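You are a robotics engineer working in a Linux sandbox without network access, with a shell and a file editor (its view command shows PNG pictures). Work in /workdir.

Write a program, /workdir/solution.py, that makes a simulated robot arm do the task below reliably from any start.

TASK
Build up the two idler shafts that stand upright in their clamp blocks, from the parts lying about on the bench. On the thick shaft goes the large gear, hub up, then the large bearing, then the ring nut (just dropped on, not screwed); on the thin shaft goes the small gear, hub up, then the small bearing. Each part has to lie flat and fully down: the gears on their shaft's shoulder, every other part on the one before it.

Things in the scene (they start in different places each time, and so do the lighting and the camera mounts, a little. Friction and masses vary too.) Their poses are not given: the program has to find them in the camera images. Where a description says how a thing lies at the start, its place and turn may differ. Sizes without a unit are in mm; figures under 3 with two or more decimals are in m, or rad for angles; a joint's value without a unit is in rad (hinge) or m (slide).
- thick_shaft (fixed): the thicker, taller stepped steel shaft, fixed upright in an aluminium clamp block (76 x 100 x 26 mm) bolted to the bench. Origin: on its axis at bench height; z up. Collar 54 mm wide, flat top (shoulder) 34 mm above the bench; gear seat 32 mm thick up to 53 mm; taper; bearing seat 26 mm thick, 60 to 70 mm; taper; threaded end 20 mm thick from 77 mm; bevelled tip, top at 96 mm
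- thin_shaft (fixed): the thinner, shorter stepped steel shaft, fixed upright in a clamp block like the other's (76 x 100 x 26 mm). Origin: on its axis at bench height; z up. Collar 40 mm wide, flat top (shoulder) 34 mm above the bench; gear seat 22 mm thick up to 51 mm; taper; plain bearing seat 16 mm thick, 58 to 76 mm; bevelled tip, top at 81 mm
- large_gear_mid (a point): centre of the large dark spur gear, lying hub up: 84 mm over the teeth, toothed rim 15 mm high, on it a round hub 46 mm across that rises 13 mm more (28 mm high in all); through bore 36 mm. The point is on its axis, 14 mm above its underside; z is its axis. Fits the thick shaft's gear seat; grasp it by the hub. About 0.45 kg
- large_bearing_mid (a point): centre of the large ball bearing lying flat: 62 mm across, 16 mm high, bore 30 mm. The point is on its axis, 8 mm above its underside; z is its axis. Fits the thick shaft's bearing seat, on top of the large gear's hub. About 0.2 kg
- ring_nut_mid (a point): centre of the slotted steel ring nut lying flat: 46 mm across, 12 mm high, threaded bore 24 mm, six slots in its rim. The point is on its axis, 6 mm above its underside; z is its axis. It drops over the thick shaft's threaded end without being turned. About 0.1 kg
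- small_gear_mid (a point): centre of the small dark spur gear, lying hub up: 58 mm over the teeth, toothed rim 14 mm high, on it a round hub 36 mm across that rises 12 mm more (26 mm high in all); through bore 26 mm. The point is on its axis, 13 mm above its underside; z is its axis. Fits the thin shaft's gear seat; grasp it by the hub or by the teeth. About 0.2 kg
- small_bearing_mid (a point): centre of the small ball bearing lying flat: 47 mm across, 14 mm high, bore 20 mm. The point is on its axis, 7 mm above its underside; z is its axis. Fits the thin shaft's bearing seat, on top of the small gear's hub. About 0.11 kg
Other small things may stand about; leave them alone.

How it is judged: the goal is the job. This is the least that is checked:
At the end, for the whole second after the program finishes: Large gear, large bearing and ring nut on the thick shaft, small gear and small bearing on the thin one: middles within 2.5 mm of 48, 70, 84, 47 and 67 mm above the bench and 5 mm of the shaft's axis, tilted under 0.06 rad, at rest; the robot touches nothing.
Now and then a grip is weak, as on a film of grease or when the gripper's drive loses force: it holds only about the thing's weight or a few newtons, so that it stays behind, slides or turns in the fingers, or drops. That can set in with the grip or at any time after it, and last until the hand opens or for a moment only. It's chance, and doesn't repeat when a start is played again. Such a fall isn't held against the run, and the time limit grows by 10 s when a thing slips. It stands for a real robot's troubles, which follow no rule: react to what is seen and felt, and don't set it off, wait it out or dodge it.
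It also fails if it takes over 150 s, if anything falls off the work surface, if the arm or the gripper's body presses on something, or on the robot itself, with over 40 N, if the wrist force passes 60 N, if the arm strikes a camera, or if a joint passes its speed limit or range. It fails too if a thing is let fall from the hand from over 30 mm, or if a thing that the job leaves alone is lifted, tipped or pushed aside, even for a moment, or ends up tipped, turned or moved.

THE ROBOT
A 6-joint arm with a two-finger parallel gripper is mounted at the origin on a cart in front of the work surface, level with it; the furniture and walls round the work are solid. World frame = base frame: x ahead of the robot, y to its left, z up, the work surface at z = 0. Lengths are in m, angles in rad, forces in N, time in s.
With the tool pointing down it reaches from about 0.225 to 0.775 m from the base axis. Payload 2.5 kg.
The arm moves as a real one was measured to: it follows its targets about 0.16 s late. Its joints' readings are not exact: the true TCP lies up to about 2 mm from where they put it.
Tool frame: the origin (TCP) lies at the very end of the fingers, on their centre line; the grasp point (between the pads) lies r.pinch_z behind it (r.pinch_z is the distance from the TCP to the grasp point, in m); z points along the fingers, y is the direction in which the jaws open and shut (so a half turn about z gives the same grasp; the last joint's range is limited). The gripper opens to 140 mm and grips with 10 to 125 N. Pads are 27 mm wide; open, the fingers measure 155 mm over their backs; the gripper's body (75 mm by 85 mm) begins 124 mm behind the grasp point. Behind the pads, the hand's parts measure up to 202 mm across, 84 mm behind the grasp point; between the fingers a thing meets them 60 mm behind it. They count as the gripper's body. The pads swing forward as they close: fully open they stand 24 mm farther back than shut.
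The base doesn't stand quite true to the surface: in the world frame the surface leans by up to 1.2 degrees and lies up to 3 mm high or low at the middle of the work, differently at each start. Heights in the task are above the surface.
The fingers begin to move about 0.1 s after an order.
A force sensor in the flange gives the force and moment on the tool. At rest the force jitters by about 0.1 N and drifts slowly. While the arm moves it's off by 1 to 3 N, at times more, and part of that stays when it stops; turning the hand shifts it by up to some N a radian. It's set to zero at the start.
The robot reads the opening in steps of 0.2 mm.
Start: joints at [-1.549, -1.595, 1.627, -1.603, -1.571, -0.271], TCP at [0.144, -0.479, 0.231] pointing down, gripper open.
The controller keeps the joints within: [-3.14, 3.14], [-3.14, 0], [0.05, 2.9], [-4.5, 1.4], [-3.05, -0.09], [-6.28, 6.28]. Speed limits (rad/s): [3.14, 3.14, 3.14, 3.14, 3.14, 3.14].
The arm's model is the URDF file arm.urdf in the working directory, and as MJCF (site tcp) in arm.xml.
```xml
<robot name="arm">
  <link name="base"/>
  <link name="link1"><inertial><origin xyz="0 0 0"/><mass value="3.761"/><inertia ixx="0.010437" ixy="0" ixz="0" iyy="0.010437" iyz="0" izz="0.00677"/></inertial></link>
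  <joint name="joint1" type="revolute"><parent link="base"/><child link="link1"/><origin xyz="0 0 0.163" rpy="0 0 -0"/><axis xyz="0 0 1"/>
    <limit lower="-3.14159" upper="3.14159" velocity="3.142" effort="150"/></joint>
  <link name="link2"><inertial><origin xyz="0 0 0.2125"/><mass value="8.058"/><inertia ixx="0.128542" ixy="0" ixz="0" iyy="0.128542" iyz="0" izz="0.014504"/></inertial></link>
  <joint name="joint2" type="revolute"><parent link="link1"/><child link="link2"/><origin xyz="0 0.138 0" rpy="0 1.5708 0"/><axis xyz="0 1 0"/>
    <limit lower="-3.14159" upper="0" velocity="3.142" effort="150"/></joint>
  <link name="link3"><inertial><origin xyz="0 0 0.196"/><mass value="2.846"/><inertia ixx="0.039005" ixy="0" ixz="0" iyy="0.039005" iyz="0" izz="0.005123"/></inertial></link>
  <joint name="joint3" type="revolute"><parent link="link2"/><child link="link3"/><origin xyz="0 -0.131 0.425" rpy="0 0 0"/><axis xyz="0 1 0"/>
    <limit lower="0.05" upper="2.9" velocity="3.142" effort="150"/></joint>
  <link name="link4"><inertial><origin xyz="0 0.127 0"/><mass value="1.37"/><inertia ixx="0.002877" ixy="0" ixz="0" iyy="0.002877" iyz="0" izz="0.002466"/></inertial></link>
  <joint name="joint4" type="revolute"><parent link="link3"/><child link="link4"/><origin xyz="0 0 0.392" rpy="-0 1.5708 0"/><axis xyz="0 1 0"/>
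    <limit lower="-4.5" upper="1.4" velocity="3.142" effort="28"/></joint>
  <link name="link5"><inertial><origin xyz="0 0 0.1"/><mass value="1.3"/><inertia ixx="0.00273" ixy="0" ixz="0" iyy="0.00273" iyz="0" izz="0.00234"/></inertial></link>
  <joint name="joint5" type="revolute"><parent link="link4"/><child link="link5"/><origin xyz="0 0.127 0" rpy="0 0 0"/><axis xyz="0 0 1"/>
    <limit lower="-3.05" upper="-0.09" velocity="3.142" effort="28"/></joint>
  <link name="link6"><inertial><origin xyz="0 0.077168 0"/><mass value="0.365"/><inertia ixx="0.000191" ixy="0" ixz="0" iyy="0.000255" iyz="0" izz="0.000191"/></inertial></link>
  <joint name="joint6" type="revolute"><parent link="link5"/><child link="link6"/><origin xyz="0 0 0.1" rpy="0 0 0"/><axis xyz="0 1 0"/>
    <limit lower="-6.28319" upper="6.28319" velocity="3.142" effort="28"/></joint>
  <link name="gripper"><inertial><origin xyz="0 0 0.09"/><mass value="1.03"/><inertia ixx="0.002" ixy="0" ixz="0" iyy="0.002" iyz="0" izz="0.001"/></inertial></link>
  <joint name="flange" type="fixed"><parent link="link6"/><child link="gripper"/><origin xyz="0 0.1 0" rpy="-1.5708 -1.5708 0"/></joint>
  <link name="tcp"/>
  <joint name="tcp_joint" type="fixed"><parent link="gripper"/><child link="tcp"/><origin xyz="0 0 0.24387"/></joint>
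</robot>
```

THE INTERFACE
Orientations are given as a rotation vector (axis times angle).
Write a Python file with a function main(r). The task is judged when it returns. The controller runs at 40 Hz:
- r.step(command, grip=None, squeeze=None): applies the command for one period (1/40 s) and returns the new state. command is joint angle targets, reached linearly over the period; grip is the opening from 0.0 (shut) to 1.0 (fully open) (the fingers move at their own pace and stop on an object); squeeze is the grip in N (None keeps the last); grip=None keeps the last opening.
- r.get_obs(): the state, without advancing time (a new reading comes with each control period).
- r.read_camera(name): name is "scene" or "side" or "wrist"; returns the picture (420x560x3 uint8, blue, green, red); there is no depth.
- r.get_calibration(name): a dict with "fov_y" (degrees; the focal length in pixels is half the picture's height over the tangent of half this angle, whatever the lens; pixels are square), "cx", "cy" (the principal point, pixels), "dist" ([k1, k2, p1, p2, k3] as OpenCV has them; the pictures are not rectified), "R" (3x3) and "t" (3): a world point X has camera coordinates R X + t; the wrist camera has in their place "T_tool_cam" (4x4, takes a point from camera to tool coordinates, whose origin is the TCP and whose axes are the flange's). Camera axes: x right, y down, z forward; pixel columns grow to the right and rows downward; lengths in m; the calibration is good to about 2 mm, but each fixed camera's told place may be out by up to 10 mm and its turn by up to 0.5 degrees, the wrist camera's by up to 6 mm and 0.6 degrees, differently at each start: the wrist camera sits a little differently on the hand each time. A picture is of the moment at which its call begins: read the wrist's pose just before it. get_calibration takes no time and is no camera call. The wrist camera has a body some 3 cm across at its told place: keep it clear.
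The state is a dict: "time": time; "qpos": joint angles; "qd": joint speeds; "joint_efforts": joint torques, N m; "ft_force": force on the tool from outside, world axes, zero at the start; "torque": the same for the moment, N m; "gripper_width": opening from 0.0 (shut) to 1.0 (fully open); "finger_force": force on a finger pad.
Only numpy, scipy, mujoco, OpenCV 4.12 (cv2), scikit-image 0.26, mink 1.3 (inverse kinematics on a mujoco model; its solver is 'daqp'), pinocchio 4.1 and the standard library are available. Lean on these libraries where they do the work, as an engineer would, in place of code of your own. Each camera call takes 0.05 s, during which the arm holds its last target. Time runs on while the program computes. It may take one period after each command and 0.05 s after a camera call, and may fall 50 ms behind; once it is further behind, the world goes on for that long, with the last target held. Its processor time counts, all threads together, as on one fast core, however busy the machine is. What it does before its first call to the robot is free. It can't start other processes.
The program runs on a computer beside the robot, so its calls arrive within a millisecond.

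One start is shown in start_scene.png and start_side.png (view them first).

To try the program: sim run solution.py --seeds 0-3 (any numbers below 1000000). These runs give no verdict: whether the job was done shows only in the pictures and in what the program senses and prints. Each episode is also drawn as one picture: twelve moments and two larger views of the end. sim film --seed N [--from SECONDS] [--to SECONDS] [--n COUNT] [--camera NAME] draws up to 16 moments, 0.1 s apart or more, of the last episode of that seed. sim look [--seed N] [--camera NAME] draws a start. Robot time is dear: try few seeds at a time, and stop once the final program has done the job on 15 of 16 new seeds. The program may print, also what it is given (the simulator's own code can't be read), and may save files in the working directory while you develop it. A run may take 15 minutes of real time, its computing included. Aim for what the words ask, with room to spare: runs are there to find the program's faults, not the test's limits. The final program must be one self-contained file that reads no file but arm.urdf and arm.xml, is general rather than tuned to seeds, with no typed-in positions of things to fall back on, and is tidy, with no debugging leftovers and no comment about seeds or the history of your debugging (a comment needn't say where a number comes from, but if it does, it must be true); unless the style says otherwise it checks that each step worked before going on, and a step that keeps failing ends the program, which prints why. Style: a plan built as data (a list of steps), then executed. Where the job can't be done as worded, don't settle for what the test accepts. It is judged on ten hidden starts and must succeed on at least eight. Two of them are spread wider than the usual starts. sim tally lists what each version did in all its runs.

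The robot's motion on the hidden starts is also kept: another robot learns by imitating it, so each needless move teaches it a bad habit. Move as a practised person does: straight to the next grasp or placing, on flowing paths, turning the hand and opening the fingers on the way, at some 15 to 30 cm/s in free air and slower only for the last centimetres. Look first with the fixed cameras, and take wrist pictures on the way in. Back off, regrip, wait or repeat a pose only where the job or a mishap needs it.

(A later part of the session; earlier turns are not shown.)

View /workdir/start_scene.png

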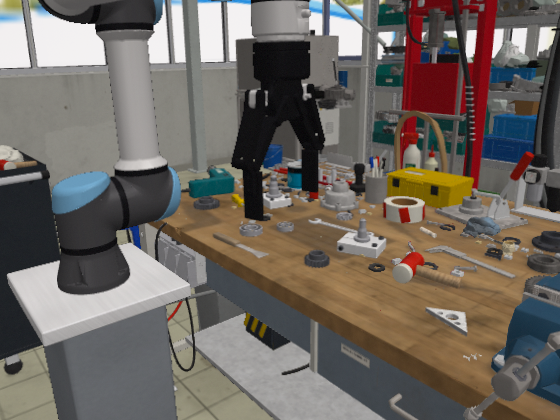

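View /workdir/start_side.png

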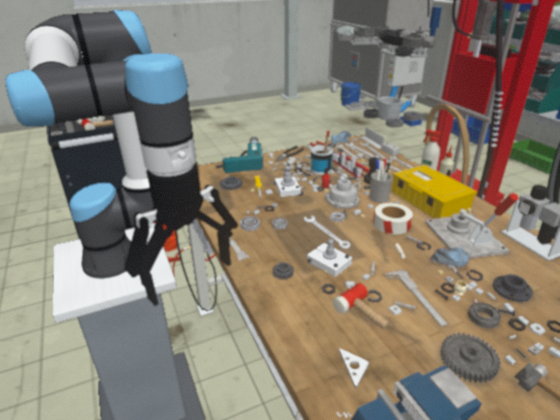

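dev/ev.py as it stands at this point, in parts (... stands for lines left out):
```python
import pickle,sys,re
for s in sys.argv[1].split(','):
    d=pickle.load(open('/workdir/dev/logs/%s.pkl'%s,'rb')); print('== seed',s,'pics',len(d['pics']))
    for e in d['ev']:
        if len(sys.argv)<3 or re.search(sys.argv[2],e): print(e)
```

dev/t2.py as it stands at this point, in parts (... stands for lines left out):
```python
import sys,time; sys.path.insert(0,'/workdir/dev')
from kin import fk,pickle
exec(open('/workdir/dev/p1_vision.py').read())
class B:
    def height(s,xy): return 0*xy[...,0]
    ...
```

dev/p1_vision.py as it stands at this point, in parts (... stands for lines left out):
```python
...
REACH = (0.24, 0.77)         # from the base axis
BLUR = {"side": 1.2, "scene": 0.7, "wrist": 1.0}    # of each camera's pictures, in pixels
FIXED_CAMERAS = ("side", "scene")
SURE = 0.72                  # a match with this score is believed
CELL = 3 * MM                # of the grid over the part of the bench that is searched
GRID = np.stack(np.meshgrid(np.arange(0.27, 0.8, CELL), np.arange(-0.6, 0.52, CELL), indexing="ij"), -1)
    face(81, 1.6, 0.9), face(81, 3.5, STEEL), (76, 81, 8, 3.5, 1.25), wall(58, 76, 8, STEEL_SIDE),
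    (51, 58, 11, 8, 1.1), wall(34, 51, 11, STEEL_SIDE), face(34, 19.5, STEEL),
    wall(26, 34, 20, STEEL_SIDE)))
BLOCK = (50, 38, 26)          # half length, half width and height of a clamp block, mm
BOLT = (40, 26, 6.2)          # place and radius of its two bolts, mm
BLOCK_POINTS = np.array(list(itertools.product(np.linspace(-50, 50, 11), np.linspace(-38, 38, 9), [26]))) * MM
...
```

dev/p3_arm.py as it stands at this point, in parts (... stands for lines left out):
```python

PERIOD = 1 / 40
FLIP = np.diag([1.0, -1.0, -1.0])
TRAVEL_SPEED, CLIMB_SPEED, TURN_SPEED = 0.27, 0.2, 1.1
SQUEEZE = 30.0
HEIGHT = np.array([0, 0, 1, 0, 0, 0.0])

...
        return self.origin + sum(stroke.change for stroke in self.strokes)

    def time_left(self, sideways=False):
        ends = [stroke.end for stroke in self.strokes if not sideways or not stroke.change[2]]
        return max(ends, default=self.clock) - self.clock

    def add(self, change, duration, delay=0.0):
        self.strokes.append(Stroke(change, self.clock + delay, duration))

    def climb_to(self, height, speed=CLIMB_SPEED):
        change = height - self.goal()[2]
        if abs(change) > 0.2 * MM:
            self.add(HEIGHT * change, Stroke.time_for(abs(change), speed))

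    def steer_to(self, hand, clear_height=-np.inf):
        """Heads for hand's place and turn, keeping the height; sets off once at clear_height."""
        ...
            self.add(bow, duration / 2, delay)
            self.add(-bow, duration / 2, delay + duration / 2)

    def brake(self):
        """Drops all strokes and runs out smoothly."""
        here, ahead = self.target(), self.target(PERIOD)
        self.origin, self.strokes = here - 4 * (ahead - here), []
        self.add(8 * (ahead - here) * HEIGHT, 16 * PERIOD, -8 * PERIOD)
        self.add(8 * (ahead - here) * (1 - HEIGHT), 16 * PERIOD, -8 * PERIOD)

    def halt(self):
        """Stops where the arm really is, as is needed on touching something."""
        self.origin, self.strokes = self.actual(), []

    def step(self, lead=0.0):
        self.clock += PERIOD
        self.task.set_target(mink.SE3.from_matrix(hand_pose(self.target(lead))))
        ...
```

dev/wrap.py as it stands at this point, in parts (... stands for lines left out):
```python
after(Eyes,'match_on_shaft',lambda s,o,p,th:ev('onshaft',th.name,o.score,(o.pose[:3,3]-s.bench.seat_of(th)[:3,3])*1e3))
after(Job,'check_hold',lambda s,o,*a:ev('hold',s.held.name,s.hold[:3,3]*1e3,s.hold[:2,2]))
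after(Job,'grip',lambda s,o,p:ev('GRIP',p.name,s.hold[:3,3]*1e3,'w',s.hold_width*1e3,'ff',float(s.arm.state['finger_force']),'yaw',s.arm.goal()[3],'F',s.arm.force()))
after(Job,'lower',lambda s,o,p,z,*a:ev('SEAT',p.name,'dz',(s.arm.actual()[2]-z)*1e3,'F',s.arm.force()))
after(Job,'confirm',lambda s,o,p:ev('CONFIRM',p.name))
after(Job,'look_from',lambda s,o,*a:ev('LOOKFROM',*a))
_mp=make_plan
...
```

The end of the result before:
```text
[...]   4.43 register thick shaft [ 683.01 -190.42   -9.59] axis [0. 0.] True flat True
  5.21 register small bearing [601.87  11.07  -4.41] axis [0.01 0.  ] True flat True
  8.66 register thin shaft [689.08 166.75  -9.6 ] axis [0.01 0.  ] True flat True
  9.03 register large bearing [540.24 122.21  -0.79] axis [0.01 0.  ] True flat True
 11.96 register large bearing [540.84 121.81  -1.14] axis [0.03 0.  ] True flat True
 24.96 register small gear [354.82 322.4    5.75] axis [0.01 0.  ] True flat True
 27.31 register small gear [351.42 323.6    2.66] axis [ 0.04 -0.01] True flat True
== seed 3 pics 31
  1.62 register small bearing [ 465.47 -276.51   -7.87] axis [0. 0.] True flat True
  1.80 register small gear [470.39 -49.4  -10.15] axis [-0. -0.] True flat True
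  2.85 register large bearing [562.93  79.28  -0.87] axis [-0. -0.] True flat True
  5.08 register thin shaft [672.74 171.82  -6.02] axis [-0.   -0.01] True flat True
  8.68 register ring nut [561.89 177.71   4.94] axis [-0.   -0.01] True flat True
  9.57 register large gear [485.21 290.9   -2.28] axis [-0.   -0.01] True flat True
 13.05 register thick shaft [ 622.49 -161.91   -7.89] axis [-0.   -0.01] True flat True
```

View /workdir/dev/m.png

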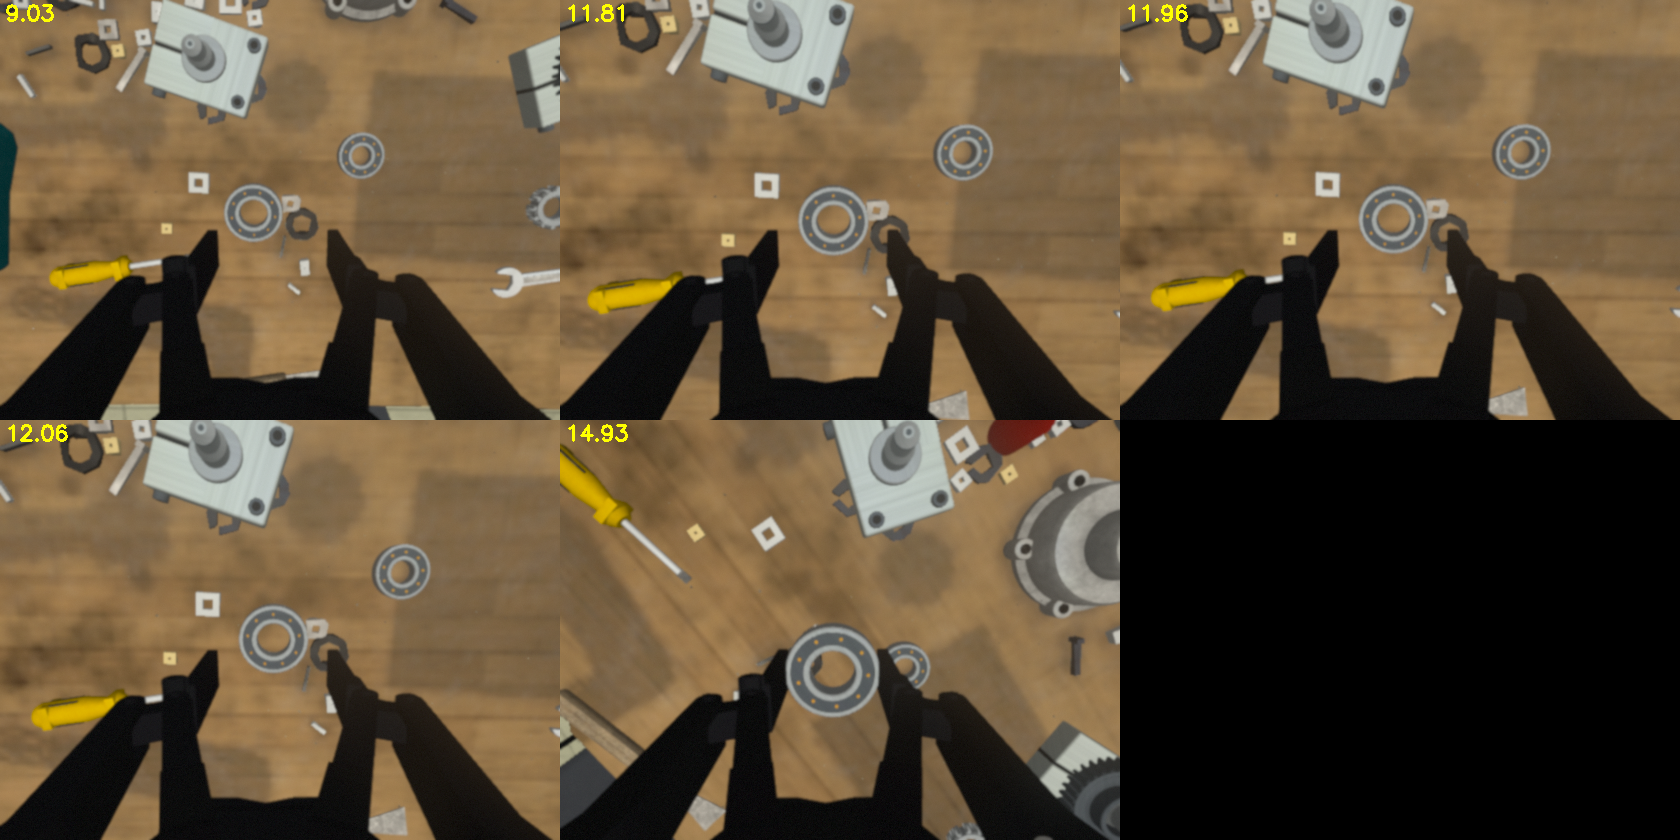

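```bash
cd /workdir; cat > dev/p4_job.py <<'E'


# ------------------------------------------------------------------ the job

FINGER_ROOM = 6 * MM         # on each side of a part, before it is gripped and after
PINCH = 16 * MM              # the jaws are told to shut this much narrower than the part
TIP_GAP = 3 * MM             # between the fingertips and what lies under them
OVERHEAD = 18 * MM           # between a carried part and the shafts' tips
SEAT_TOLERANCE = 5 * MM      # no step of a shaft can stop a part this near its seat
TRAVEL_HEIGHT = 0.135
LOOK_HEIGHT = 0.28
THREADING_SPEED, CREEP_SPEED = 0.075, 0.013
TOUCH = 3.5                  # N
ATTEMPTS = 5

# Wrist pictures are taken when this much of the way is left.
PICK_MARKS = (0.62, 0.47, 0.32, 0.15, 0.015)
PLACE_MARKS = (0.45, 0.3, 0.135, 0.04)


class Mishap(Exception):
    """A step went wrong in a way that fetching the part again may cure."""


class Job:
    def __init__(self, r, model):
        self.arm = Arm(r, model)
        self.eyes = Eyes(r, self.arm)
        self.bench = self.eyes.bench
        self.held = None             # the part in the hand
        self.hold = np.eye(4)        # its pose in the tool frame
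        self.hold_width = 0.0        # the jaws' opening when that pose was last seen
        self.homes = {}              # where each part first lay: its x and y, and the hand's yaw there
        self.clear_height = -np.inf  # the hand must rise to this before it moves sideways

    # -- passing time

    def tick(self):
        self.arm.step()
        if self.held:
            loose = self.arm.state["finger_force"] < 0.3 and self.arm.width() < self.hold_width - 3 * MM
            if loose or self.jaws_empty():
                raise Mishap("it slipped out of the fingers")
        self.eyes.work()

    def jaws_empty(self):
        return self.arm.width() < self.arm.opening + 3 * MM

    def wait(self, seconds):
        for _ in range(round(seconds / PERIOD)):
            self.tick()

    def come_to_rest(self):
        while self.arm.strokes:
            self.tick()

    # -- looking

    def look(self, first=None):
        picture, tool = self.eyes.wrist_picture()
        if self.held:
            self.check_hold(picture, tool)
            picture.hide_cylinder(tool @ self.hold, self.held.radius + 2 * MM, self.held.height)
        self.eyes.study(picture, tool, first)

    def check_hold(self, picture, tool):
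        """Follows a part that slides or turns in the fingers."""
        part, T = self.held, tool @ self.hold
        free = match(picture, part, T, [SLIDE, RISE, TILT], True, 0.3)
        sunk, tilted = T[2, 3] - free.pose[2, 3], angle_between(T[:3, 2], free.pose[:3, 2])
        if abs(sunk) > 5 * MM or tilted > 0.1:
            found = match(picture, part, free.pose, [SLIDE, RISE, TILT], False, 0.3)
        else:
            found = match(picture, part, T, [SLIDE], True, 0.3)
        if found.score > 0.6:
            self.hold = np.linalg.inv(tool) @ found.pose
        self.hold_width = self.arm.width()
        if angle_between(self.hold[:3, 2], -UP) > 0.35:
            raise Mishap("it has turned in the fingers")

    def look_from(self, xy, height):
        """Goes to a place from which to look, by a path above the shafts."""
        arm = self.arm
        arm.climb_to(max(height, TRAVEL_HEIGHT))
        arm.steer_to(np.r_[within_reach(xy), height, arm.goal()[3], 0, 0], TRAVEL_HEIGHT - 0.02)
        self.come_to_rest()

    def vantage_points(self):
        """Places from which the wrist camera covers the bench, the nearest first."""
        left = [np.array(xy) for xy in itertools.product((0.4, 0.62), (-0.25, 0.25))]
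        while left:
            left.sort(key=lambda xy: -np.linalg.norm(xy - self.arm.goal()[:2]))
            yield left.pop()

    def find(self, thing):
        """Makes sure that there is at least a guess of where a thing is."""
        if self.eyes.where(thing) is None:
            self.eyes.finish()
        if self.eyes.where(thing) is None:
            self.eyes.glance([thing])
            self.eyes.finish()
        points = self.vantage_points()
        while self.eyes.where(thing) is None:
            xy = next(points, None)
            if xy is None:
                raise Failure(f"the {thing.name} is nowhere to be seen")
            self.look_from(xy, LOOK_HEIGHT)
            self.look(thing)
            self.eyes.finish()

    def confirm(self, thing):
        """The wrist camera didn't see a thing on the way in: looks from higher up, past the hand."""
        xy, yaw = self.eyes.where(thing), self.arm.goal()[3]
        self.look_from(xy - 0.08 * np.array([np.cos(yaw), np.sin(yaw)]), 0.22)
        self.look(thing)
        self.eyes.finish()
        if not self.bench.knows(thing):
            self.eyes.rule_out(xy)

    # -- moving

    def travel(self, thing, goal, height, marks):
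        """Heads for the place above goal(), taking wrist pictures as the marks are passed.

        Once the wrist camera has seen the thing, yields the number of marks left in every period.
        """
        arm, marks = self.arm, list(marks)
        arm.climb_to(height)
        while True:
            stuck = not (self.bench.knows(thing) or arm.strokes or marks)
            if stuck and self.eyes.where(thing) is not None:
                self.confirm(thing)
            if stuck or self.eyes.where(thing) is None:
                self.find(thing)
                arm.climb_to(height)
                marks = marks or [0.135, 0.03]
            hand = goal()
            arm.steer_to(hand, self.clear_height)
            self.tick()
            if arm.target()[2] >= self.clear_height:
                self.clear_height = -np.inf
            actual = arm.actual()
            left = np.linalg.norm(actual[:2] - hand[:2])
            passed = [mark for mark in marks if left < mark]
            shifted = self.held and abs(arm.width() - self.hold_width) > 2.5 * MM
            if passed and (actual[2] > min(height - 0.03, 0.06) or len(marks) == 1):
                marks = marks[len(passed):]
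                if passed[-1] < 0.2 or (self.eyes.missing() and left > passed[-1] - 0.1):
                    self.look(thing)
            elif shifted:
                self.look()
            if self.bench.knows(thing):
                yield len(marks)

    def may_descend(self, fall, mouth):
        """Whether the hand, starting down now, will be in line by the time it reaches the height mouth."""
        arm = self.arm
        left = arm.time_left(sideways=True)
        return left <= 0 or arm.target(left)[2] + fall.at(arm.clock + left)[2] >= mouth

    def shaft_near(self, xy, distance):
        for shaft in STACKS:
            if self.bench.knows(shaft) and np.linalg.norm(self.bench.xy(shaft) - xy) < distance:
                return shaft
        return None

    def tip_height(self, shaft):
        return self.bench.height(self.eyes.where(shaft)) + shaft.top

    def hand_for(self, T, yaw):
        """The hand vector that brings the held part to the pose T."""
        rotation = upright(T[:3, 2], yaw) @ upright(FLIP @ self.hold[:3, 2]).T @ FLIP
        return hand_vector(pose(T[:3, 3] - rotation @ self.hold[:3, 3], rotation), yaw)

    def choose_yaw(self, part):
        """The turn of the hand that keeps the fingers clear of everything, with the least turning."""
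        T = self.bench.pose_of(part)
        yaws = np.radians(np.arange(-90, 91, 6))
        ahead, across = np.c_[np.cos(yaws), np.sin(yaws)], np.c_[-np.sin(yaws), np.cos(yaws)]
        inner = part.grip / 2 + FINGER_ROOM

        def crowding(points, radius, thickness=PAD_THICKNESS, half_width=PAD_HALF_WIDTH):
            """For each yaw: 0 if a disc is 7 mm clear of the fingers, 1 if it touches, more if it overlaps."""
            offsets = points - T[:2, 3]
            gaps = box_distance(offsets @ ahead.T, np.abs(offsets @ across.T) - inner - thickness / 2,
                                half_width, thickness / 2)
            return np.maximum(1 - (gaps - radius) / (7 * MM), 0)

        cost = 0.4 * np.abs(yaws - self.arm.goal()[3]) + 0.6 * np.abs(yaws)
        cost += 20 * np.maximum(np.abs(across @ T[:2, 2]) - 0.05, 0)      # level jaws on a leaning part
        distance = np.linalg.norm(GRID - T[:2, 3], axis=-1)
        cells = (distance > part.radius + 2 * MM) & (distance < inner + 0.04)
        cost += (0.02 if part.ledge else 0.1) * self.eyes.clutter[cells] @ np.minimum(crowding(GRID[cells], 0), 1) ** 2
        for other in PARTS:
            if other is not part and self.bench.knows(other):
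                cost += 5 * crowding(self.bench.xy(other), other.radius)
        shaft = self.shaft_near(T[:2, 3], 0.15)
        if shaft and not self.shaft_near(T[:2, 3], 0.02):
            block = apply(self.bench.pose_of(shaft), BLOCK_POINTS)
            if T[2, 3] + part.ledge < block[0, 2] - 5 * MM:
                cost += 10 * crowding(block[:, :2], 0, 0.011).max(0)
            gear = STACKS[shaft][0]
            cost += 10 * crowding(self.bench.xy(shaft), gear.radius if gear in self.eyes.seated else 0.027, 0.016)
            cost += 5 * crowding(self.bench.xy(shaft), 0.02, 0.05, 0.02)  # the links above the pads
        return yaws[cost.argmin()]

    def creep_down(self, fall, free_height, lowest):
        """Follows the stroke fall, then creeps on. True on touching something, False at the height lowest."""
        arm = self.arm
        arm.strokes.append(fall)
        while (height := arm.actual()[2]) > lowest:
            if height > free_height:
                arm.tare()
            elif arm.force()[2] > TOUCH or np.linalg.norm(arm.force()[:2]) > 2 * TOUCH:
                arm.halt()
                return True
            if arm.clock > fall.end - 0.15:
                arm.origin[2] -= CREEP_SPEED * PERIOD
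            self.tick()
        arm.halt()
        return False

    def ease_down(self, height):
        """Presses lightly and yields sideways, so that the shaft guides the part. False if it sticks."""
        arm = self.arm
        heights = deque(maxlen=50)
        while arm.actual()[2] > height:
            heights.append(arm.actual()[2])
            if len(heights) == heights.maxlen and heights[0] - heights[-1] < 0.4 * MM:
                return False
            sideways, pressing = arm.force()[:2], arm.force()[2]
            push = np.linalg.norm(sideways)
            arm.origin[:2] += sideways / (push + 1e-9) * np.clip(push - 1.5 - 0.3 * abs(pressing), 0, 8) * MM * PERIOD
            arm.origin[2] += (-CREEP_SPEED if pressing < 2 else (pressing - 9) * 0.4 * MM) * PERIOD
            self.tick()
        return True

    def grip(self, part):
        arm = self.arm
        arm.opening = part.grip - PINCH
        widths = deque(maxlen=3)
        for count in range(40):
            self.tick()
            widths.append(arm.width())
            if count >= 7 and np.ptp(widths) < 0.3 * MM:
                break
        if not -7 * MM < arm.width() - part.grip < 3 * MM:
            raise Mishap(f"the fingers closed to {arm.width() / MM:.0f} mm")
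        T = self.bench.pose_of(part)
        self.held, self.hold_width = part, arm.width()
        self.hold = np.linalg.inv(arm.tool_pose()) @ T
        self.hold[1, 3] = 0.0        # the jaws centre it
        self.homes.setdefault(part, (T[:2, 3], arm.goal()[3]))
        self.eyes.ignore(part)
        self.bench.forget(part)
        shaft = self.shaft_near(T[:2, 3], part.radius + 0.035)
        self.clear_height = arm.goal()[2] + (self.tip_height(shaft) + 8 * MM - T[2, 3] if shaft else 0.025)

    def let_go(self, part):
        arm = self.arm
        self.held = None
        arm.opening = part.grip + 2 * FINGER_ROOM
        if doubtful := self.eyes.in_doubt():
            self.eyes.glance(doubtful)
        for _ in range(40):
            self.tick()
            if arm.width() > part.grip + 2 * MM:
                return
        raise Failure("the fingers don't open")

    # -- the steps

    def pick(self, part):
        arm, bench = self.arm, self.bench
        arm.opening = part.grip + 2 * FINGER_ROOM
        self.find(part)
        yaw = self.choose_yaw(part) if bench.knows(part) else 0.0

        def goal():
            T = bench.pose_of(part) if bench.knows(part) else bench.pose(self.eyes.where(part))
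            return np.r_[apply(T, UP * (part.ledge + TIP_GAP - pad_retreat(part.grip))), yaw, T[:2, 2]]

        nearby = np.linalg.norm(goal()[:2] - arm.goal()[:2]) < 0.03 and not self.shaft_near(goal()[:2], 0.11)
        way = self.travel(part, goal, max(arm.goal()[2], goal()[2] + 0.05, 0 if nearby else TRAVEL_HEIGHT), PICK_MARKS)
        chosen_at = None
        for marks_left in way:
            if marks_left != chosen_at:
                yaw, chosen_at = self.choose_yaw(part), marks_left
                arm.steer_to(goal(), self.clear_height)
            hand, slow_part = goal(), 15 * MM
            fall = arm.stroke_to(hand[2] + slow_part, CLIMB_SPEED)
            shaft = self.shaft_near(hand[:2], part.radius + 0.045)
            if marks_left <= 2 and self.may_descend(fall, self.tip_height(shaft) if shaft else hand[2] + 0.025):
                arm.strokes.append(fall)
                arm.add(-HEIGHT * slow_part, 0.7, max(fall.duration - 0.4, 0))
                break
        while arm.strokes or arm.actual()[2] > arm.goal()[2] + 1.2 * MM:
            next(way)
            arm.climb_to(goal()[2])
            above = arm.actual()[2] - goal()[2]
            if above > 0.04:
                arm.tare()
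            elif arm.force()[2] > 2 * TOUCH:
                arm.halt()
                if above > 4 * MM:
                    self.eyes.mark_clutter(apply(arm.tool_pose(), np.outer((1, -1), (0, arm.width() / 2, 0))))
                    raise Mishap("the fingers came down on something")
                arm.climb_to(arm.goal()[2] + 2 * MM)
                self.come_to_rest()
                break
        self.grip(part)

    def place(self, part):
        arm, bench, shaft = self.arm, self.bench, part.shaft
        yaw = arm.goal()[3]

        def goal(level=(part.seat + shaft.top) / 2):
            return self.hand_for(bench.pose(self.eyes.where(shaft), level), yaw)

        self.find(shaft)
        thick = self.eyes.where(THICK)
        passes_thick = thick is None or np.linalg.norm(nearest_on_segment(thick, arm.goal()[:2], goal()[:2]) - thick) < 0.12
        height = max(goal((THICK if passes_thick else shaft).top + OVERHEAD)[2], self.clear_height + 5 * MM)
        for marks_left in self.travel(shaft, goal, height, PLACE_MARKS):
            arm.steer_to(goal(), self.clear_height)
            fall = arm.stroke_to(goal(part.seat)[2] + 3.5 * MM, THREADING_SPEED)
            if not marks_left and self.may_descend(fall, goal(shaft.top)[2] + 9 * MM):
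                break
        self.eyes.ignore(shaft)
        seat = goal(part.seat)[2]
        touched = self.creep_down(fall, goal(shaft.top)[2] + 4 * MM, seat - SEAT_TOLERANCE)
        while touched and arm.actual()[2] > seat + SEAT_TOLERANCE:
            touched = (self.ease_down(seat + SEAT_TOLERANCE) and
                       self.creep_down(arm.stroke_to(arm.goal()[2], CREEP_SPEED), np.inf, seat - SEAT_TOLERANCE))
        if not touched and not self.eyes.is_seated(self.eyes.wrist_picture()[0], part):
            raise Mishap("it doesn't come to rest on its seat")
        self.let_go(part)
        self.clear_height = self.tip_height(shaft) + 8 * MM
        arm.climb_to(TRAVEL_HEIGHT)

    def check(self, part):
        """Sees, as the hand rises, that the part has stayed on its seat."""
        while self.arm.strokes and self.arm.target(0.1)[2] < self.clear_height:
            self.tick()
        picture, tool = self.eyes.wrist_picture()
        if not self.eyes.is_seated(picture, part):
            raise Mishap("it isn't seen on its seat")
        self.eyes.seated.append(part)
        if self.eyes.missing():
            self.eyes.study(picture, tool)

    # -- after a mishap

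    def put_back(self, part):
        """Sets the held part down where it first lay, so that it can be gripped afresh."""
        arm, (xy, yaw) = self.arm, self.homes[part]
        hand = self.hand_for(self.bench.pose(xy), yaw)
        if np.linalg.norm(hand[:2] - arm.goal()[:2]) > 0.025:
            height = hand[2] + THICK.top + OVERHEAD + 0.01
            arm.climb_to(height, THREADING_SPEED * 2)
            arm.steer_to(hand, height - 0.01)
        else:
            arm.climb_to(max(arm.goal()[2], hand[2] + 0.025))
            arm.steer_to(hand)
        self.come_to_rest()
        self.creep_down(arm.stroke_to(hand[2] + 0.012, CLIMB_SPEED), hand[2] + 0.02, hand[2] - 6 * MM)
        self.let_go(part)

    def stop_and_empty_hand(self, part):
        """Stops, and opens the fingers without letting the part fall."""
        arm = self.arm
        self.held = None
        arm.stop()
        self.wait(0.1)
        if arm.opening < part.grip and not self.jaws_empty() and part not in self.eyes.watched:
            self.held, self.hold_width = part, arm.width()
            try:
                self.put_back(part)
            except Mishap:
                self.stop_and_empty_hand(part)
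        arm.opening = part.grip + 2 * FINGER_ROOM
        self.wait(0.15)

    def places_to_search_from(self, part):
        here = self.arm.goal()[:2]
        self.arm.climb_to(max(self.arm.goal()[2], TRAVEL_HEIGHT if self.shaft_near(here, 0.11) else 0.08))
        yield self.come_to_rest()
        yield self.look_from(here, LOOK_HEIGHT)
        self.eyes.glance([part])
        self.eyes.finish()
        if (guess := self.eyes.guesses.assign([part])).get(part):
            yield self.look_from(guess[part][0], LOOK_HEIGHT)
        for xy in self.vantage_points():
            yield self.look_from(xy, LOOK_HEIGHT)

    def recover(self, part):
        """Finds a part again after a mishap. Returns True if it has ended up on its seat."""
        eyes, bench = self.eyes, self.bench
        eyes.queue.clear()
        self.stop_and_empty_hand(part)
        self.clear_height = -np.inf
        eyes.ignore(part)
        bench.forget(part)
        if part is STACKS[part.shaft][0]:
            eyes.watch(part.shaft)
        for _ in self.places_to_search_from(part):
            before = np.full(2, np.inf)
            for _ in range(12):
                picture, tool = eyes.wrist_picture()
                if bench.knows(part.shaft) and eyes.match_on_shaft(picture, part).score > SURE:
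                    if np.linalg.norm(tool[:3, 3] - [*bench.xy(part.shaft), TRAVEL_HEIGHT]) > 0.08:
                        self.look_from(bench.xy(part.shaft), TRAVEL_HEIGHT)
                        picture, tool = eyes.wrist_picture()
                    if eyes.is_seated(picture, part):
                        eyes.ignore(part.shaft)
                        eyes.seated.append(part)
                        return True
                found = eyes.search(picture, part)
                if found.score < SURE:
                    break
                if np.linalg.norm(found.pose[:2, 3] - before) < 1.5 * MM:     # it has come to rest
                    eyes.take_up(part, found.pose, picture, tool)
                    return False
                before = found.pose[:2, 3]
                self.wait(0.1)
        raise Failure(f"the {part.name} can't be found lying so that it can be picked up")


# ------------------------------------------------------------------ the plan

Step = namedtuple("Step", "action part")


def make_plan(start, where):
    """The steps of the job, with the two stacks interleaved for the least travel."""
    def orders():
        for turns in itertools.combinations(range(len(PARTS)), len(STACKS[THIN])):
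            stacks = {shaft: iter(parts) for shaft, parts in STACKS.items()}
            yield [next(stacks[THIN if i in turns else THICK]) for i in range(len(PARTS))]

    def cost(order):
        """The length of the way; a thing not seen yet costs less the later it is needed."""
        stops = [start] + [where(thing) for part in order for thing in (part, part.shaft)]
        return sum(1 + 1 / i if a is None or b is None else np.linalg.norm(a - b)
                   for i, (a, b) in enumerate(itertools.pairwise(stops), 1))

    return [Step(action, part) for part in min(orders(), key=cost) for action in ("pick", "place", "check")]


def execute(job, plan):
    mishaps = dict.fromkeys(PARTS, 0)
    index = 0
    while index < len(plan):
        action, part = plan[index]
        try:
            getattr(job, action)(part)
            index += 1
        except Mishap as mishap:
            print(f"{job.arm.state['time']:.1f} s, {action} {part.name}: {mishap}")
            mishaps[part] += 1
            if mishaps[part] == ATTEMPTS:
                job.stop_and_empty_hand(part)
                raise Failure(f"the {part.name} failed {ATTEMPTS} times; the last time {mishap}") from mishap
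            seated = job.recover(part)
            index = plan.index(Step("check", part)) + 1 if seated else plan.index(Step("pick", part))
    job.come_to_rest()


def main(r):
    folder = os.path.dirname(os.path.abspath(__file__))
    job = Job(r, mujoco.MjModel.from_xml_path(os.path.join(folder, "arm.xml")))
    try:
        job.eyes.calibrate()
        job.eyes.glance(THINGS)
        job.eyes.finish()
        execute(job, make_plan(job.arm.goal()[:2], job.eyes.where))
        print("Both shafts are built up.")
    except Failure as failure:
        print(f"Stopped: {failure}.")
E
python3 - <<'E'
import sys; sys.path.insert(0,'/workdir/dev')
from sub import sub
sub('p1_vision.py',("SURE = 0.72 ","SURE = 0.68 "),("BLOCK = (50, 38, 26)          # half length, half width and height of a clamp block, mm","BLOCK = (49.7, 37.7, 26)      # half length, half width and height of a clamp block's top, mm"))
sub('p3_arm.py',("0.27, 0.2, 1.1","0.27, 0.2, 1.5"),("SQUEEZE = 30.0","SQUEEZE = 24.0               # N: ample to carry, yet a part that is pushed on slides before the wrist is strained"),
('''    def climb_to(self, height, speed=CLIMB_SPEED):
        change = height - self.goal()[2]
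        if abs(change) > 0.2 * MM:
            self.add(HEIGHT * change, Stroke.time_for(abs(change), speed))
''','''    def stroke_to(self, height, speed):
        change = height - self.goal()[2]
        return Stroke(HEIGHT * change, self.clock, Stroke.time_for(abs(change), speed))

    def climb_to(self, height, speed=CLIMB_SPEED):
        if abs(height - self.goal()[2]) > 0.2 * MM:
            self.strokes.append(self.stroke_to(height, speed))
'''),
("if not sideways or not stroke.change[2]]","if not sideways or (stroke.change * (1 - HEIGHT)).any()]"),
('''    def brake(self):
        """Drops all strokes and runs out smoothly."""
        here, ahead = self.target(), self.target(PERIOD)
        self.origin, self.strokes = here - 4 * (ahead - here), []
        self.add(8 * (ahead - here) * HEIGHT, 16 * PERIOD, -8 * PERIOD)
        self.add(8 * (ahead - here) * (1 - HEIGHT), 16 * PERIOD, -8 * PERIOD)

''',''),
('''    def step(self, lead''','''    def stop(self):
        """Drops all strokes. A hand on its way down stops at once; otherwise it runs out smoothly."""
        here, pace = self.target(), self.target(PERIOD) - self.target()
        self.origin, self.strokes = here - 4 * pace, []
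        self.add(8 * pace * (1 - HEIGHT), 16 * PERIOD, -8 * PERIOD)     # the second half of a stroke
        if pace[2] > 0:
            self.add(8 * pace * HEIGHT, 16 * PERIOD, -8 * PERIOD)
        else:
            self.origin[2] = max(here[2], self.actual()[2] + 2 * MM)

    def step(self, lead'''))
sub('p2_scene.py',
('''    def missing(self):''','''    def watch(self, thing):
        if thing not in self.watched:
            self.watched.append(thing)

    def ignore(self, thing):
        if thing in self.watched:
            self.watched.remove(thing)

    def missing(self):'''),
('''    def where(self, thing):''','''    def rule_out(self, xy):
        self.guesses.drop(xy)
        self.reassign()

    def where(self, thing):'''),
('''                pass
        self.queue''','''                pass
        self.map_clutter(finder)
        self.queue'''),
('''tool):
        self.map_clutter(finder)
        for thing in things:''','''tool):
        for thing in things:'''),
('''            if found.score > SURE:
                bench.see(thing, found.pose, picture.camera, tool)
            return
''','''            merged = found.score > SURE and bench.see(thing, found.pose, picture.camera, tool)
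            moved = isinstance(thing, Part) and not merged and -1 < found.score and not 0.4 < found.score <= SURE
            if not moved or np.linalg.norm(tool[:2, 3] - T[:2, 3]) > 0.16:
                return
            self.guesses.add(FIXED_CAMERAS[0], thing, T[:2, 3], SURE)
            bench.forget(thing)
            self.reassign()
'''),
('''        if self.bench.see(thing, T, picture.camera, tool):
            self.guesses.drop(self.bench.xy(thing))
        else:
            self.bench.forget(thing)
        self.reassign()
''','''        if self.bench.see(thing, T, picture.camera, tool):
            self.rule_out(self.bench.xy(thing))
        else:
            self.bench.forget(thing)

    def take_up(self, part, T, picture, tool):
        """Starts to track a part that has been found again at T."""
        flat = abs(self.bench.lift_of(T)) < 9 * MM and angle_between(T[:3, 2], UP) < 0.14
        self.watch(part)
        self.register(part, T, picture, tool, flat)
        self.map_clutter(Finder(picture, self.bench))
'''),
('''    def match_on_shaft(''','''    def mark_clutter(self, points):
        """Marks places where the fingers have met something."""
        for point in points:
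            self.clutter[np.linalg.norm(GRID - point[:2], axis=-1) < 0.01] = 10

    def match_on_shaft('''),
("abs(offset[2]) < 7 * MM","-6 * MM < offset[2] < 8 * MM"),
("(0.06, [UP]), (0.012, LEANS))","(0.015, LEANS), (0.06, [UP] + LEANS))"))
s=open('/workdir/dev/wrap.py').read()
i=s.index("after(Job,'lower'"); j=s.index("after(Job,'confirm'")
s=s[:i]+'''after(Job,'creep_down',lambda s,o,*a:ev('SEAT',s.held.name,o,'dz',(s.arm.actual()[2]-a[2])*1e3-5,'F',s.arm.force()))
after(Job,'ease_down',lambda s,o,*a:ev('EASE',o))
after(Job,'put_back',lambda s,o,*a:ev('PUTBACK'))
_m=match
def match(p,t,T,fr=(SLIDE,RISE),*a,**k):
    o=_m(p,t,T,fr,*a,**k)
    if LOG['job'].held is t and len(fr)==3: ev('free',t.name,o.score,'dz',(o.pose[2,3]-T[2,3])*1e3,'tilt',o.pose[:2,2]-T[:2,2])
    return o
'''+s[j:]
open('/workdir/dev/wrap.py','w').write(s)
E
dev/go.sh 4-9; python3 dev/ev.py 4,5,6,7,8,9 | grep -vE 'register|guess|hold|plan'
```

```text
seed 4: ran (33.03 s, 0.46 s of it while the program computed)
  peaks (forces smoothed over 0.04 s; joint_speed as a share of its limit): {'wrist_N': 10.12, 'joint_speed': 0.28}
  printed:
    15.6 s, place small gear: it slipped out of the fingers
    Both shafts are built up.
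seed 5: ran (35.9 s, 0.42 s of it while the program computed)
  peaks (forces smoothed over 0.04 s; joint_speed as a share of its limit): {'wrist_N': 12.27, 'joint_speed': 0.35}
  printed:
    17.4 s, place large gear: it slipped out of the fingers
    Both shafts are built up.
seed 6: ran (32.52 s, 0.47 s of it while the program computed)
  peaks (forces smoothed over 0.04 s; joint_speed as a share of its limit): {'wrist_N': 10.06, 'joint_speed': 0.56}
  printed:
    Both shafts are built up.
seed 7: ran (29.59 s, 0.52 s of it while the program computed)
  peaks (forces smoothed over 0.04 s; joint_speed as a share of its limit): {'wrist_N': 18.07, 'joint_speed': 0.52}
  printed:
    13.6 s, place ring nut: it slipped out of the fingers
    Both shafts are built up.
seed 8: ran (32.58 s, 0.46 s of it while the program computed)
  peaks (forces smoothed over 0.04 s; joint_speed as a share of its limit): {'wrist_N': 14.05, 'joint_speed': 0.34}
  printed:
    Both shafts are built up.
seed 9: ran (32.85 s, 0.47 s of it while the program computed)
  peaks (forces smoothed over 0.04 s; joint_speed as a share of its limit): {'wrist_N': 14.58, 'joint_speed': 0.33}
  printed:
    Both shafts are built up.
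seed 4 drawn, picture: /workdir/pics/film_26_4.png
seed 5 drawn, picture: /workdir/pics/film_26_5.png
seed 6 drawn, picture: /workdir/pics/film_26_6.png
seed 7 drawn, picture: /workdir/pics/film_26_7.png
seed 8 drawn, picture: /workdir/pics/film_26_8.png
seed 9 drawn, picture: /workdir/pics/film_26_9.png
6 run
== seed 4 pics 37
  5.01 GRIP large gear [-0.45  0.   17.06] w 44.6 ff 26.34 yaw 0.0 F [-0.63  0.31  6.1 ]
  5.76 free large gear 0.87 dz 0.62 tilt [0.03 0.  ]
  6.11 free large gear 0.88 dz 1.48 tilt [ 0.03 -0.  ]
  7.88 SEAT large gear True dz -0.79 F [-0.58 -0.2   8.61]
  8.41 onshaft large gear 0.76 [0.61 0.09 1.48]
 10.38 GRIP large bearing [-0.25  0.    0.08] w 60.48 ff 23.35 yaw 0.0 F [-1.6  -0.94  7.61]
 11.26 free large bearing 0.89 dz 0.83 tilt [0.03 0.  ]
 11.61 free large bearing 0.87 dz 1.19 tilt [0.01 0.01]
 12.91 SEAT large bearing True dz 0.82 F [-2.55 -0.17  9.03]
 13.38 onshaft large bearing 0.87 [1.57 0.02 4.08]
 15.16 GRIP small gear [-0.11  0.   16.45] w 33.45 ff 23.74 yaw 0.0 F [-0.78  0.97  3.82]
 16.01 search small gear 0.89 [ 5.6549e+02 -1.7370e+01  3.8000e-01] [ 0.04 -0.  ]
 16.16 search small gear 0.9 [565.64 -17.41   0.99] [ 0.04 -0.  ]
 17.48 GRIP small gear [-0.28  0.   16.59] w 33.08 ff 24.11 yaw 0.0 F [-0.81  0.94  3.94]
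 18.23 free small gear 0.89 dz 2.33 tilt [0.02 0.  ]
 18.61 free small gear 0.53 dz -1.87 tilt [0.03 0.01]
 19.68 LOOKFROM [ 0.46 -0.18] 0.22
 19.68 free small gear 0.8 dz 2.19 tilt [ 0.02 -0.01]
 19.68 CONFIRM thin shaft
 19.78 free small gear 0.81 dz 1.4 tilt [ 0.03 -0.01]
 20.31 free small gear 0.84 dz 3.74 tilt [0.02 0.  ]
 21.83 SEAT small gear True dz 0.07 F [-2.19  1.2   8.7 ]
 22.31 onshaft small gear 0.83 [0.82 0.04 0.59]
 24.06 GRIP small bearing [-0.17  0.    1.87] w 44.04 ff 23.64 yaw 0.0 F [-0.13  0.39  6.33]
 24.73 free small bearing 0.83 dz 1.11 tilt [0.04 0.01]
 25.06 free small bearing 0.81 dz 1.15 tilt [0.03 0.  ]
 26.21 SEAT small bearing True dz 0.53 F [-1.25  0.74  7.25]
 26.63 onshaft small bearing 0.83 [ 1.9  -0.06  4.99]
 28.48 GRIP ring nut [-0.09  0.    1.83] w 44.6 ff 23.89 yaw 0.0 F [-0.21 -0.73  3.32]
 29.33 free ring nut 0.85 dz 1.13 tilt [ 0.01 -0.02]
 29.68 free ring nut 0.81 dz 0.86 tilt [-0.02  0.03]
 30.91 SEAT ring nut True dz -0.69 F [-2.12  0.11  7.81]
 31.28 onshaft ring nut 0.77 [2.02 0.02 5.12]
== seed 5 pics 42
  5.38 GRIP small gear [-0.23  0.   16.61] w 34.21 ff 23.56 yaw 0.0 F [-1.17 -0.95  4.79]
  6.10 free small gear 0.9 dz 2.03 tilt [0.03 0.  ]
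  6.47 free small gear 0.61 dz -0.59 tilt [ 0.03 -0.  ]
  8.03 SEAT small gear True dz 0.14 F [-1.66  0.39  9.16]
  8.47 onshaft small gear 0.83 [ 0.34 -0.41 -0.38]
 11.57 GRIP small bearing [-0.24  0.    1.71] w 44.98 ff 23.42 yaw 0.0 F [-1.06 -0.73  5.5 ]
 12.25 free small bearing 0.8 dz 1.94 tilt [0.02 0.  ]
 12.75 free small bearing 0.83 dz 1.27 tilt [0.03 0.  ]
 13.12 free small bearing 0.77 dz 0.94 tilt [ 0.05 -0.  ]
 14.25 SEAT small bearing True dz 0.93 F [-0.55 -0.23  5.32]
 14.68 onshaft small bearing 0.83 [ 1.47 -0.26  4.86]
 16.95 GRIP large gear [-0.22  0.   16.88] w 43.85 ff 24.06 yaw 0.0 F [-0.54  0.96  3.67]
 17.35 free large gear 0.85 dz -9.43 tilt [ 0.03 -0.01]
 17.35 free large gear 0.87 dz -5.72 tilt [-0.    0.01]
 17.68 search large gear 0.88 [ 677.71 -106.82   -7.07] [ 0.04 -0.03]
 17.82 search large gear 0.88 [ 677.99 -106.98   -6.24] [ 0.03 -0.03]
 19.48 GRIP large gear [-0.19  0.   16.85] w 42.71 ff 25.6 yaw 0.0 F [-0.23 -0.13  2.87]
 20.18 free large gear 0.84 dz -0.55 tilt [0.02 0.  ]
 20.55 free large gear 0.47 dz -2.26 tilt [0.01 0.02]
 21.62 LOOKFROM [ 0.56 -0.26] 0.22
 21.62 free large gear 0.82 dz -1.29 tilt [0.02 0.01]
 21.62 CONFIRM thick shaft
 21.73 free large gear 0.82 dz -1.24 tilt [0.03 0.01]
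 22.27 free large gear 0.78 dz 0.74 tilt [0.01 0.  ]
 24.00 SEAT large gear True dz -0.12 F [-2.26  0.87  7.  ]
 24.55 onshaft large gear 0.74 [ 0.45 -0.76  0.3 ]
 26.73 GRIP large bearing [-0.16  0.    0.12] w 58.97 ff 23.79 yaw -0.42 F [-0.29  0.42  6.21]
 27.77 free large bearing 0.84 dz -2.06 tilt [ 0.01 -0.01]
 28.12 free large bearing 0.83 dz -2.51 tilt [ 0.02 -0.01]
 29.27 SEAT large bearing True dz 3.54 F [-1.17  1.37 13.23]
 29.75 onshaft large bearing 0.86 [ 0.09 -0.42  4.06]
 31.55 GRIP ring nut [-0.24  0.    1.98] w 45.17 ff 23.49 yaw -0.42 F [-1.16 -0.95  4.93]
 32.27 free ring nut 0.83 dz 0.36 tilt [ 0.02 -0.01]
 32.62 free ring nut 0.8 dz 0.55 tilt [-0.03 -0.01]
 33.75 SEAT ring nut True dz 0.52 F [-1.14  0.56  7.4 ]
 34.12 onshaft ring nut 0.75 [ 1.43 -0.86  6.21]
== seed 6 pics 34
  4.03 GRIP large gear [-0.29  0.   16.62] w 45.36 ff 23.19 yaw 0.0 F [-2.72 -0.08  6.89]
  4.88 free large gear 0.83 dz -1.14 tilt [ 0.03 -0.  ]
  5.47 free large gear 0.79 dz -0.73 tilt [ 0.04 -0.  ]
  5.75 free large gear 0.8 dz 1.26 tilt [0.02 0.01]
  7.50 SEAT large gear True dz -0.18 F [-2.06 -1.28  6.87]
  8.03 onshaft large gear 0.74 [ 0.79 -0.26  2.44]
 10.20 GRIP small gear [-0.2   0.   16.58] w 34.97 ff 23.35 yaw 0.0 F [-1.05  0.76  5.46]
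 10.80 free small gear 0.91 dz 2.46 tilt [0.03 0.01]
 11.35 free small gear 0.79 dz 1.34 tilt [0.03 0.  ]
 11.97 free small gear 0.9 dz 2.42 tilt [0.03 0.01]
 12.38 free small gear 0.93 dz 2.53 tilt [0.03 0.01]
 13.95 SEAT small gear True dz -0.61 F [-1.58  0.74  7.84]
 14.40 onshaft small gear 0.83 [0.74 0.03 1.32]
 16.35 GRIP large bearing [-0.23  0.    0.1 ] w 61.05 ff 24.3 yaw 0.0 F [-1.16 -0.66  4.96]
 17.40 free large bearing 0.9 dz 1.38 tilt [0.01 0.  ]
 17.75 free large bearing 0.86 dz 1.38 tilt [0.02 0.  ]
 19.12 SEAT large bearing True dz -0.21 F [-1.75 -0.17  7.37]
 19.60 onshaft large bearing 0.91 [ 1.43 -0.14  2.94]
 21.68 GRIP small bearing [-0.06  0.    1.59] w 46.31 ff 23.63 yaw 1.26 F [0.58 0.11 4.3 ]
 23.00 free small bearing 0.84 dz 1.71 tilt [0.01 0.04]
 23.35 free small bearing 0.85 dz 1.35 tilt [0.01 0.05]
 24.55 SEAT small bearing True dz -0.03 F [-1.82  0.83  8.2 ]
 24.95 onshaft small bearing 0.88 [1.05 1.55 4.92]
 26.88 GRIP ring nut [-0.03  0.    1.84] w 44.6 ff 23.24 yaw 0.31 F [-0.5   2.21  6.71]
 28.80 free ring nut 0.84 dz 0.74 tilt [0.03 0.01]
 29.18 free ring nut 0.83 dz -1.43 tilt [0.05 0.02]
 30.40 SEAT ring nut True dz -0.82 F [-1.22 -0.54  6.4 ]
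 30.77 onshaft ring nut 0.85 [0.67 0.09 0.77]
== seed 7 pics 37
  3.52 GRIP large gear [-0.43  0.   17.09] w 42.9 ff 31.5 yaw 0.0 F [-1.55 -0.78  6.54]
  4.34 free large gear 0.82 dz 0.46 tilt [ 0.02 -0.  ]
  4.67 free large gear 0.86 dz 1.59 tilt [ 0.02 -0.01]
  6.34 SEAT large gear True dz 0.66 F [-2.86  1.06 11.45]
  6.99 onshaft large gear 0.74 [ 0.84 -0.44  1.36]
  8.72 GRIP large bearing [-0.26  0.    0.06] w 59.91 ff 23.36 yaw 0.0 F [-1.23  0.83  7.95]
  9.42 free large bearing 0.87 dz 0.59 tilt [0.03 0.  ]
  9.69 free large bearing 0.85 dz 0.59 tilt [0.02 0.  ]
 10.94 SEAT large bearing True dz 1.57 F [-0.38  0.22  3.9 ]
 11.54 onshaft large bearing 0.85 [ 0.72 -0.19  4.91]
 13.24 GRIP ring nut [-0.22  0.    1.83] w 43.66 ff 23.36 yaw 0.0 F [-0.57 -0.8   6.47]
 14.32 onshaft ring nut 0.0 [-1.33  2.04 -4.33]
 14.32 search ring nut 0.88 [4.498e+02 2.231e+01 2.600e-01] [ 0.01 -0.01]
 14.47 onshaft ring nut 0.59 [-1.38  1.81 -5.07]
 14.47 search ring nut 0.88 [4.4972e+02 2.2300e+01 1.1000e-01] [ 0.01 -0.01]
 15.89 GRIP ring nut [-0.16  0.    1.61] w 42.71 ff 24.52 yaw 0.0 F [-1.27  0.34  3.68]
 16.59 free ring nut 0.85 dz -0.56 tilt [ 0.04 -0.  ]
 16.87 free ring nut 0.83 dz -1.0 tilt [ 0.04 -0.  ]
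 18.02 SEAT ring nut True dz 0.22 F [-1.31  0.29  5.26]
 18.42 onshaft ring nut 0.77 [ 1.55 -0.05  4.68]
 20.22 GRIP small gear [-0.2   0.   16.48] w 34.21 ff 23.77 yaw 0.0 F [-0.85 -0.19  4.25]
 20.92 free small gear 0.86 dz 0.72 tilt [0.04 0.01]
 21.22 free small gear 0.82 dz 2.22 tilt [0.03 0.01]
 22.77 SEAT small gear True dz -0.21 F [-1.55 -0.17  8.46]
 23.22 onshaft small gear 0.83 [ 0.41 -0.46  1.01]
 25.09 GRIP small bearing [-0.1   0.    1.66] w 46.12 ff 23.65 yaw -0.94 F [-0.81 -0.11  4.2 ]
 25.79 free small bearing 0.81 dz 1.66 tilt [ 0.02 -0.03]
 26.17 free small bearing 0.76 dz 1.08 tilt [ 0.02 -0.04]
 27.34 SEAT small bearing True dz 0.21 F [-1.11  0.28  4.28]
 27.74 onshaft small bearing 0.82 [ 1.05 -1.61  4.81]
== seed 8 pics 33
  3.36 GRIP large gear [-0.19  0.   16.82] w 42.9 ff 23.97 yaw 0.0 F [-1.33  0.25  6.1 ]
  4.26 free large gear 0.86 dz -0.36 tilt [0.02 0.  ]
  4.81 free large gear 0.84 dz -0.56 tilt [0.03 0.01]
  5.43 free large gear 0.7 dz -0.85 tilt [0.02 0.  ]
  5.83 free large gear 0.87 dz -0.29 tilt [ 0.03 -0.  ]
  7.63 SEAT large gear True dz -0.84 F [-2.18 -0.75  6.93]
  8.18 onshaft large gear 0.74 [ 0.23 -0.24 -0.88]
 10.06 GRIP large bearing [-0.26  0.    0.08] w 60.67 ff 24.07 yaw 0.0 F [-0.84  0.82  4.99]
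 10.81 free large bearing 0.9 dz 0.35 tilt [0.01 0.01]
 11.18 free large bearing 0.89 dz 0.14 tilt [0.01 0.  ]
 12.61 SEAT large bearing True dz -0.84 F [-1.82 -0.49  6.84]
 13.08 onshaft large bearing 0.91 [ 0.7  -0.05  1.35]
 16.01 GRIP small gear [-0.2   0.   16.62] w 33.08 ff 23.92 yaw 0.0 F [-1.11 -0.87  5.13]
 18.41 free small gear 0.86 dz 0.91 tilt [0.02 0.01]
 18.76 free small gear 0.91 dz -0.35 tilt [0.02 0.01]
 20.11 SEAT small gear True dz 3.37 F [-4.12  1.78 16.3 ]
 20.56 onshaft small gear 0.83 [-0.44 -0.08  0.25]
 22.66 GRIP small bearing [-0.14  0.    1.76] w 44.23 ff 23.42 yaw 0.0 F [0.41 0.78 7.05]
 23.66 free small bearing 0.87 dz 0.09 tilt [0.02 0.01]
 24.01 free small bearing 0.85 dz -0.19 tilt [0.02 0.01]
 25.03 SEAT small bearing True dz 2.55 F [-1.22  2.05 12.22]
 25.43 onshaft small bearing 0.87 [ 1.08 -0.1   5.06]
 27.38 GRIP ring nut [-0.21  0.    1.84] w 43.09 ff 24.3 yaw 0.0 F [-0.73 -1.41  4.12]
 28.86 free ring nut 0.82 dz 1.49 tilt [-0.01  0.03]
 29.23 free ring nut 0.84 dz 0.03 tilt [0.03 0.02]
 30.43 SEAT ring nut True dz -0.49 F [-1.26 -0.08  6.34]
 30.83 onshaft ring nut 0.79 [ 1.09 -0.11  3.14]
== seed 9 pics 35
  3.25 GRIP small gear [-0.18  0.   16.5 ] w 34.4 ff 23.26 yaw 0.0 F [-2.12  0.95  5.84]
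  4.05 free small gear 0.83 dz 2.35 tilt [0.04 0.01]
  4.60 free small gear 0.89 dz 1.98 tilt [0.04 0.01]
  5.22 free small gear 0.91 dz 2.94 tilt [0.03 0.01]
  5.60 free small gear 0.87 dz 3.82 tilt [0.03 0.01]
  7.28 SEAT small gear True dz -0.96 F [-1.85 -0.74  6.88]
  7.72 onshaft small gear 0.84 [ 0.24 -0.11 -0.5 ]
 10.65 GRIP large gear [-0.77  0.   17.28] w 45.17 ff 24.84 yaw 0.0 F [-1.21  0.27 12.76]
 11.28 free large gear 0.87 dz 1.2 tilt [0.02 0.  ]
 11.85 free large gear 0.85 dz 1.29 tilt [0.02 0.  ]
 12.47 free large gear 0.82 dz 0.77 tilt [0.01 0.  ]
 12.88 free large gear 0.77 dz 1.18 tilt [0. 0.]
 14.80 SEAT large gear True dz -2.49 F [-2.69  1.02  9.42]
 15.32 onshaft large gear 0.76 [1.2  0.37 2.05]
 17.27 GRIP small bearing [-0.19  0.    1.6 ] w 46.31 ff 24.17 yaw 0.0 F [-1.01 -0.95  3.58]
 18.23 free small bearing 0.83 dz 1.75 tilt [ 0.02 -0.  ]
 18.57 free small bearing 0.83 dz 1.23 tilt [ 0.03 -0.  ]
 19.75 SEAT small bearing True dz 0.22 F [-1.39 -0.13  7.26]
 20.15 onshaft small bearing 0.85 [1.96 0.17 4.76]
 22.05 GRIP large bearing [-0.24  0.    0.11] w 61.61 ff 23.9 yaw 0.0 F [-0.66  0.07  6.68]
 24.02 free large bearing 0.87 dz 1.41 tilt [0.01 0.  ]
 24.38 free large bearing 0.88 dz 1.65 tilt [-0.  0.]
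 25.75 SEAT large bearing True dz -0.23 F [-2.04  0.13  8.12]
 26.23 onshaft large bearing 0.9 [1.39 0.19 3.04]
 28.27 GRIP ring nut [-0.2   0.    1.85] w 45.17 ff 23.26 yaw 0.0 F [-1.17  0.83  6.37]
 29.23 free ring nut 0.73 dz -1.97 tilt [ 0.06 -0.01]
 29.57 free ring nut 0.83 dz 0.05 tilt [0.03 0.01]
 30.73 SEAT ring nut True dz 0.17 F [-0.73 -0.11  5.33]
 31.10 onshaft ring nut 0.83 [-0.3   0.06 -0.15]
```

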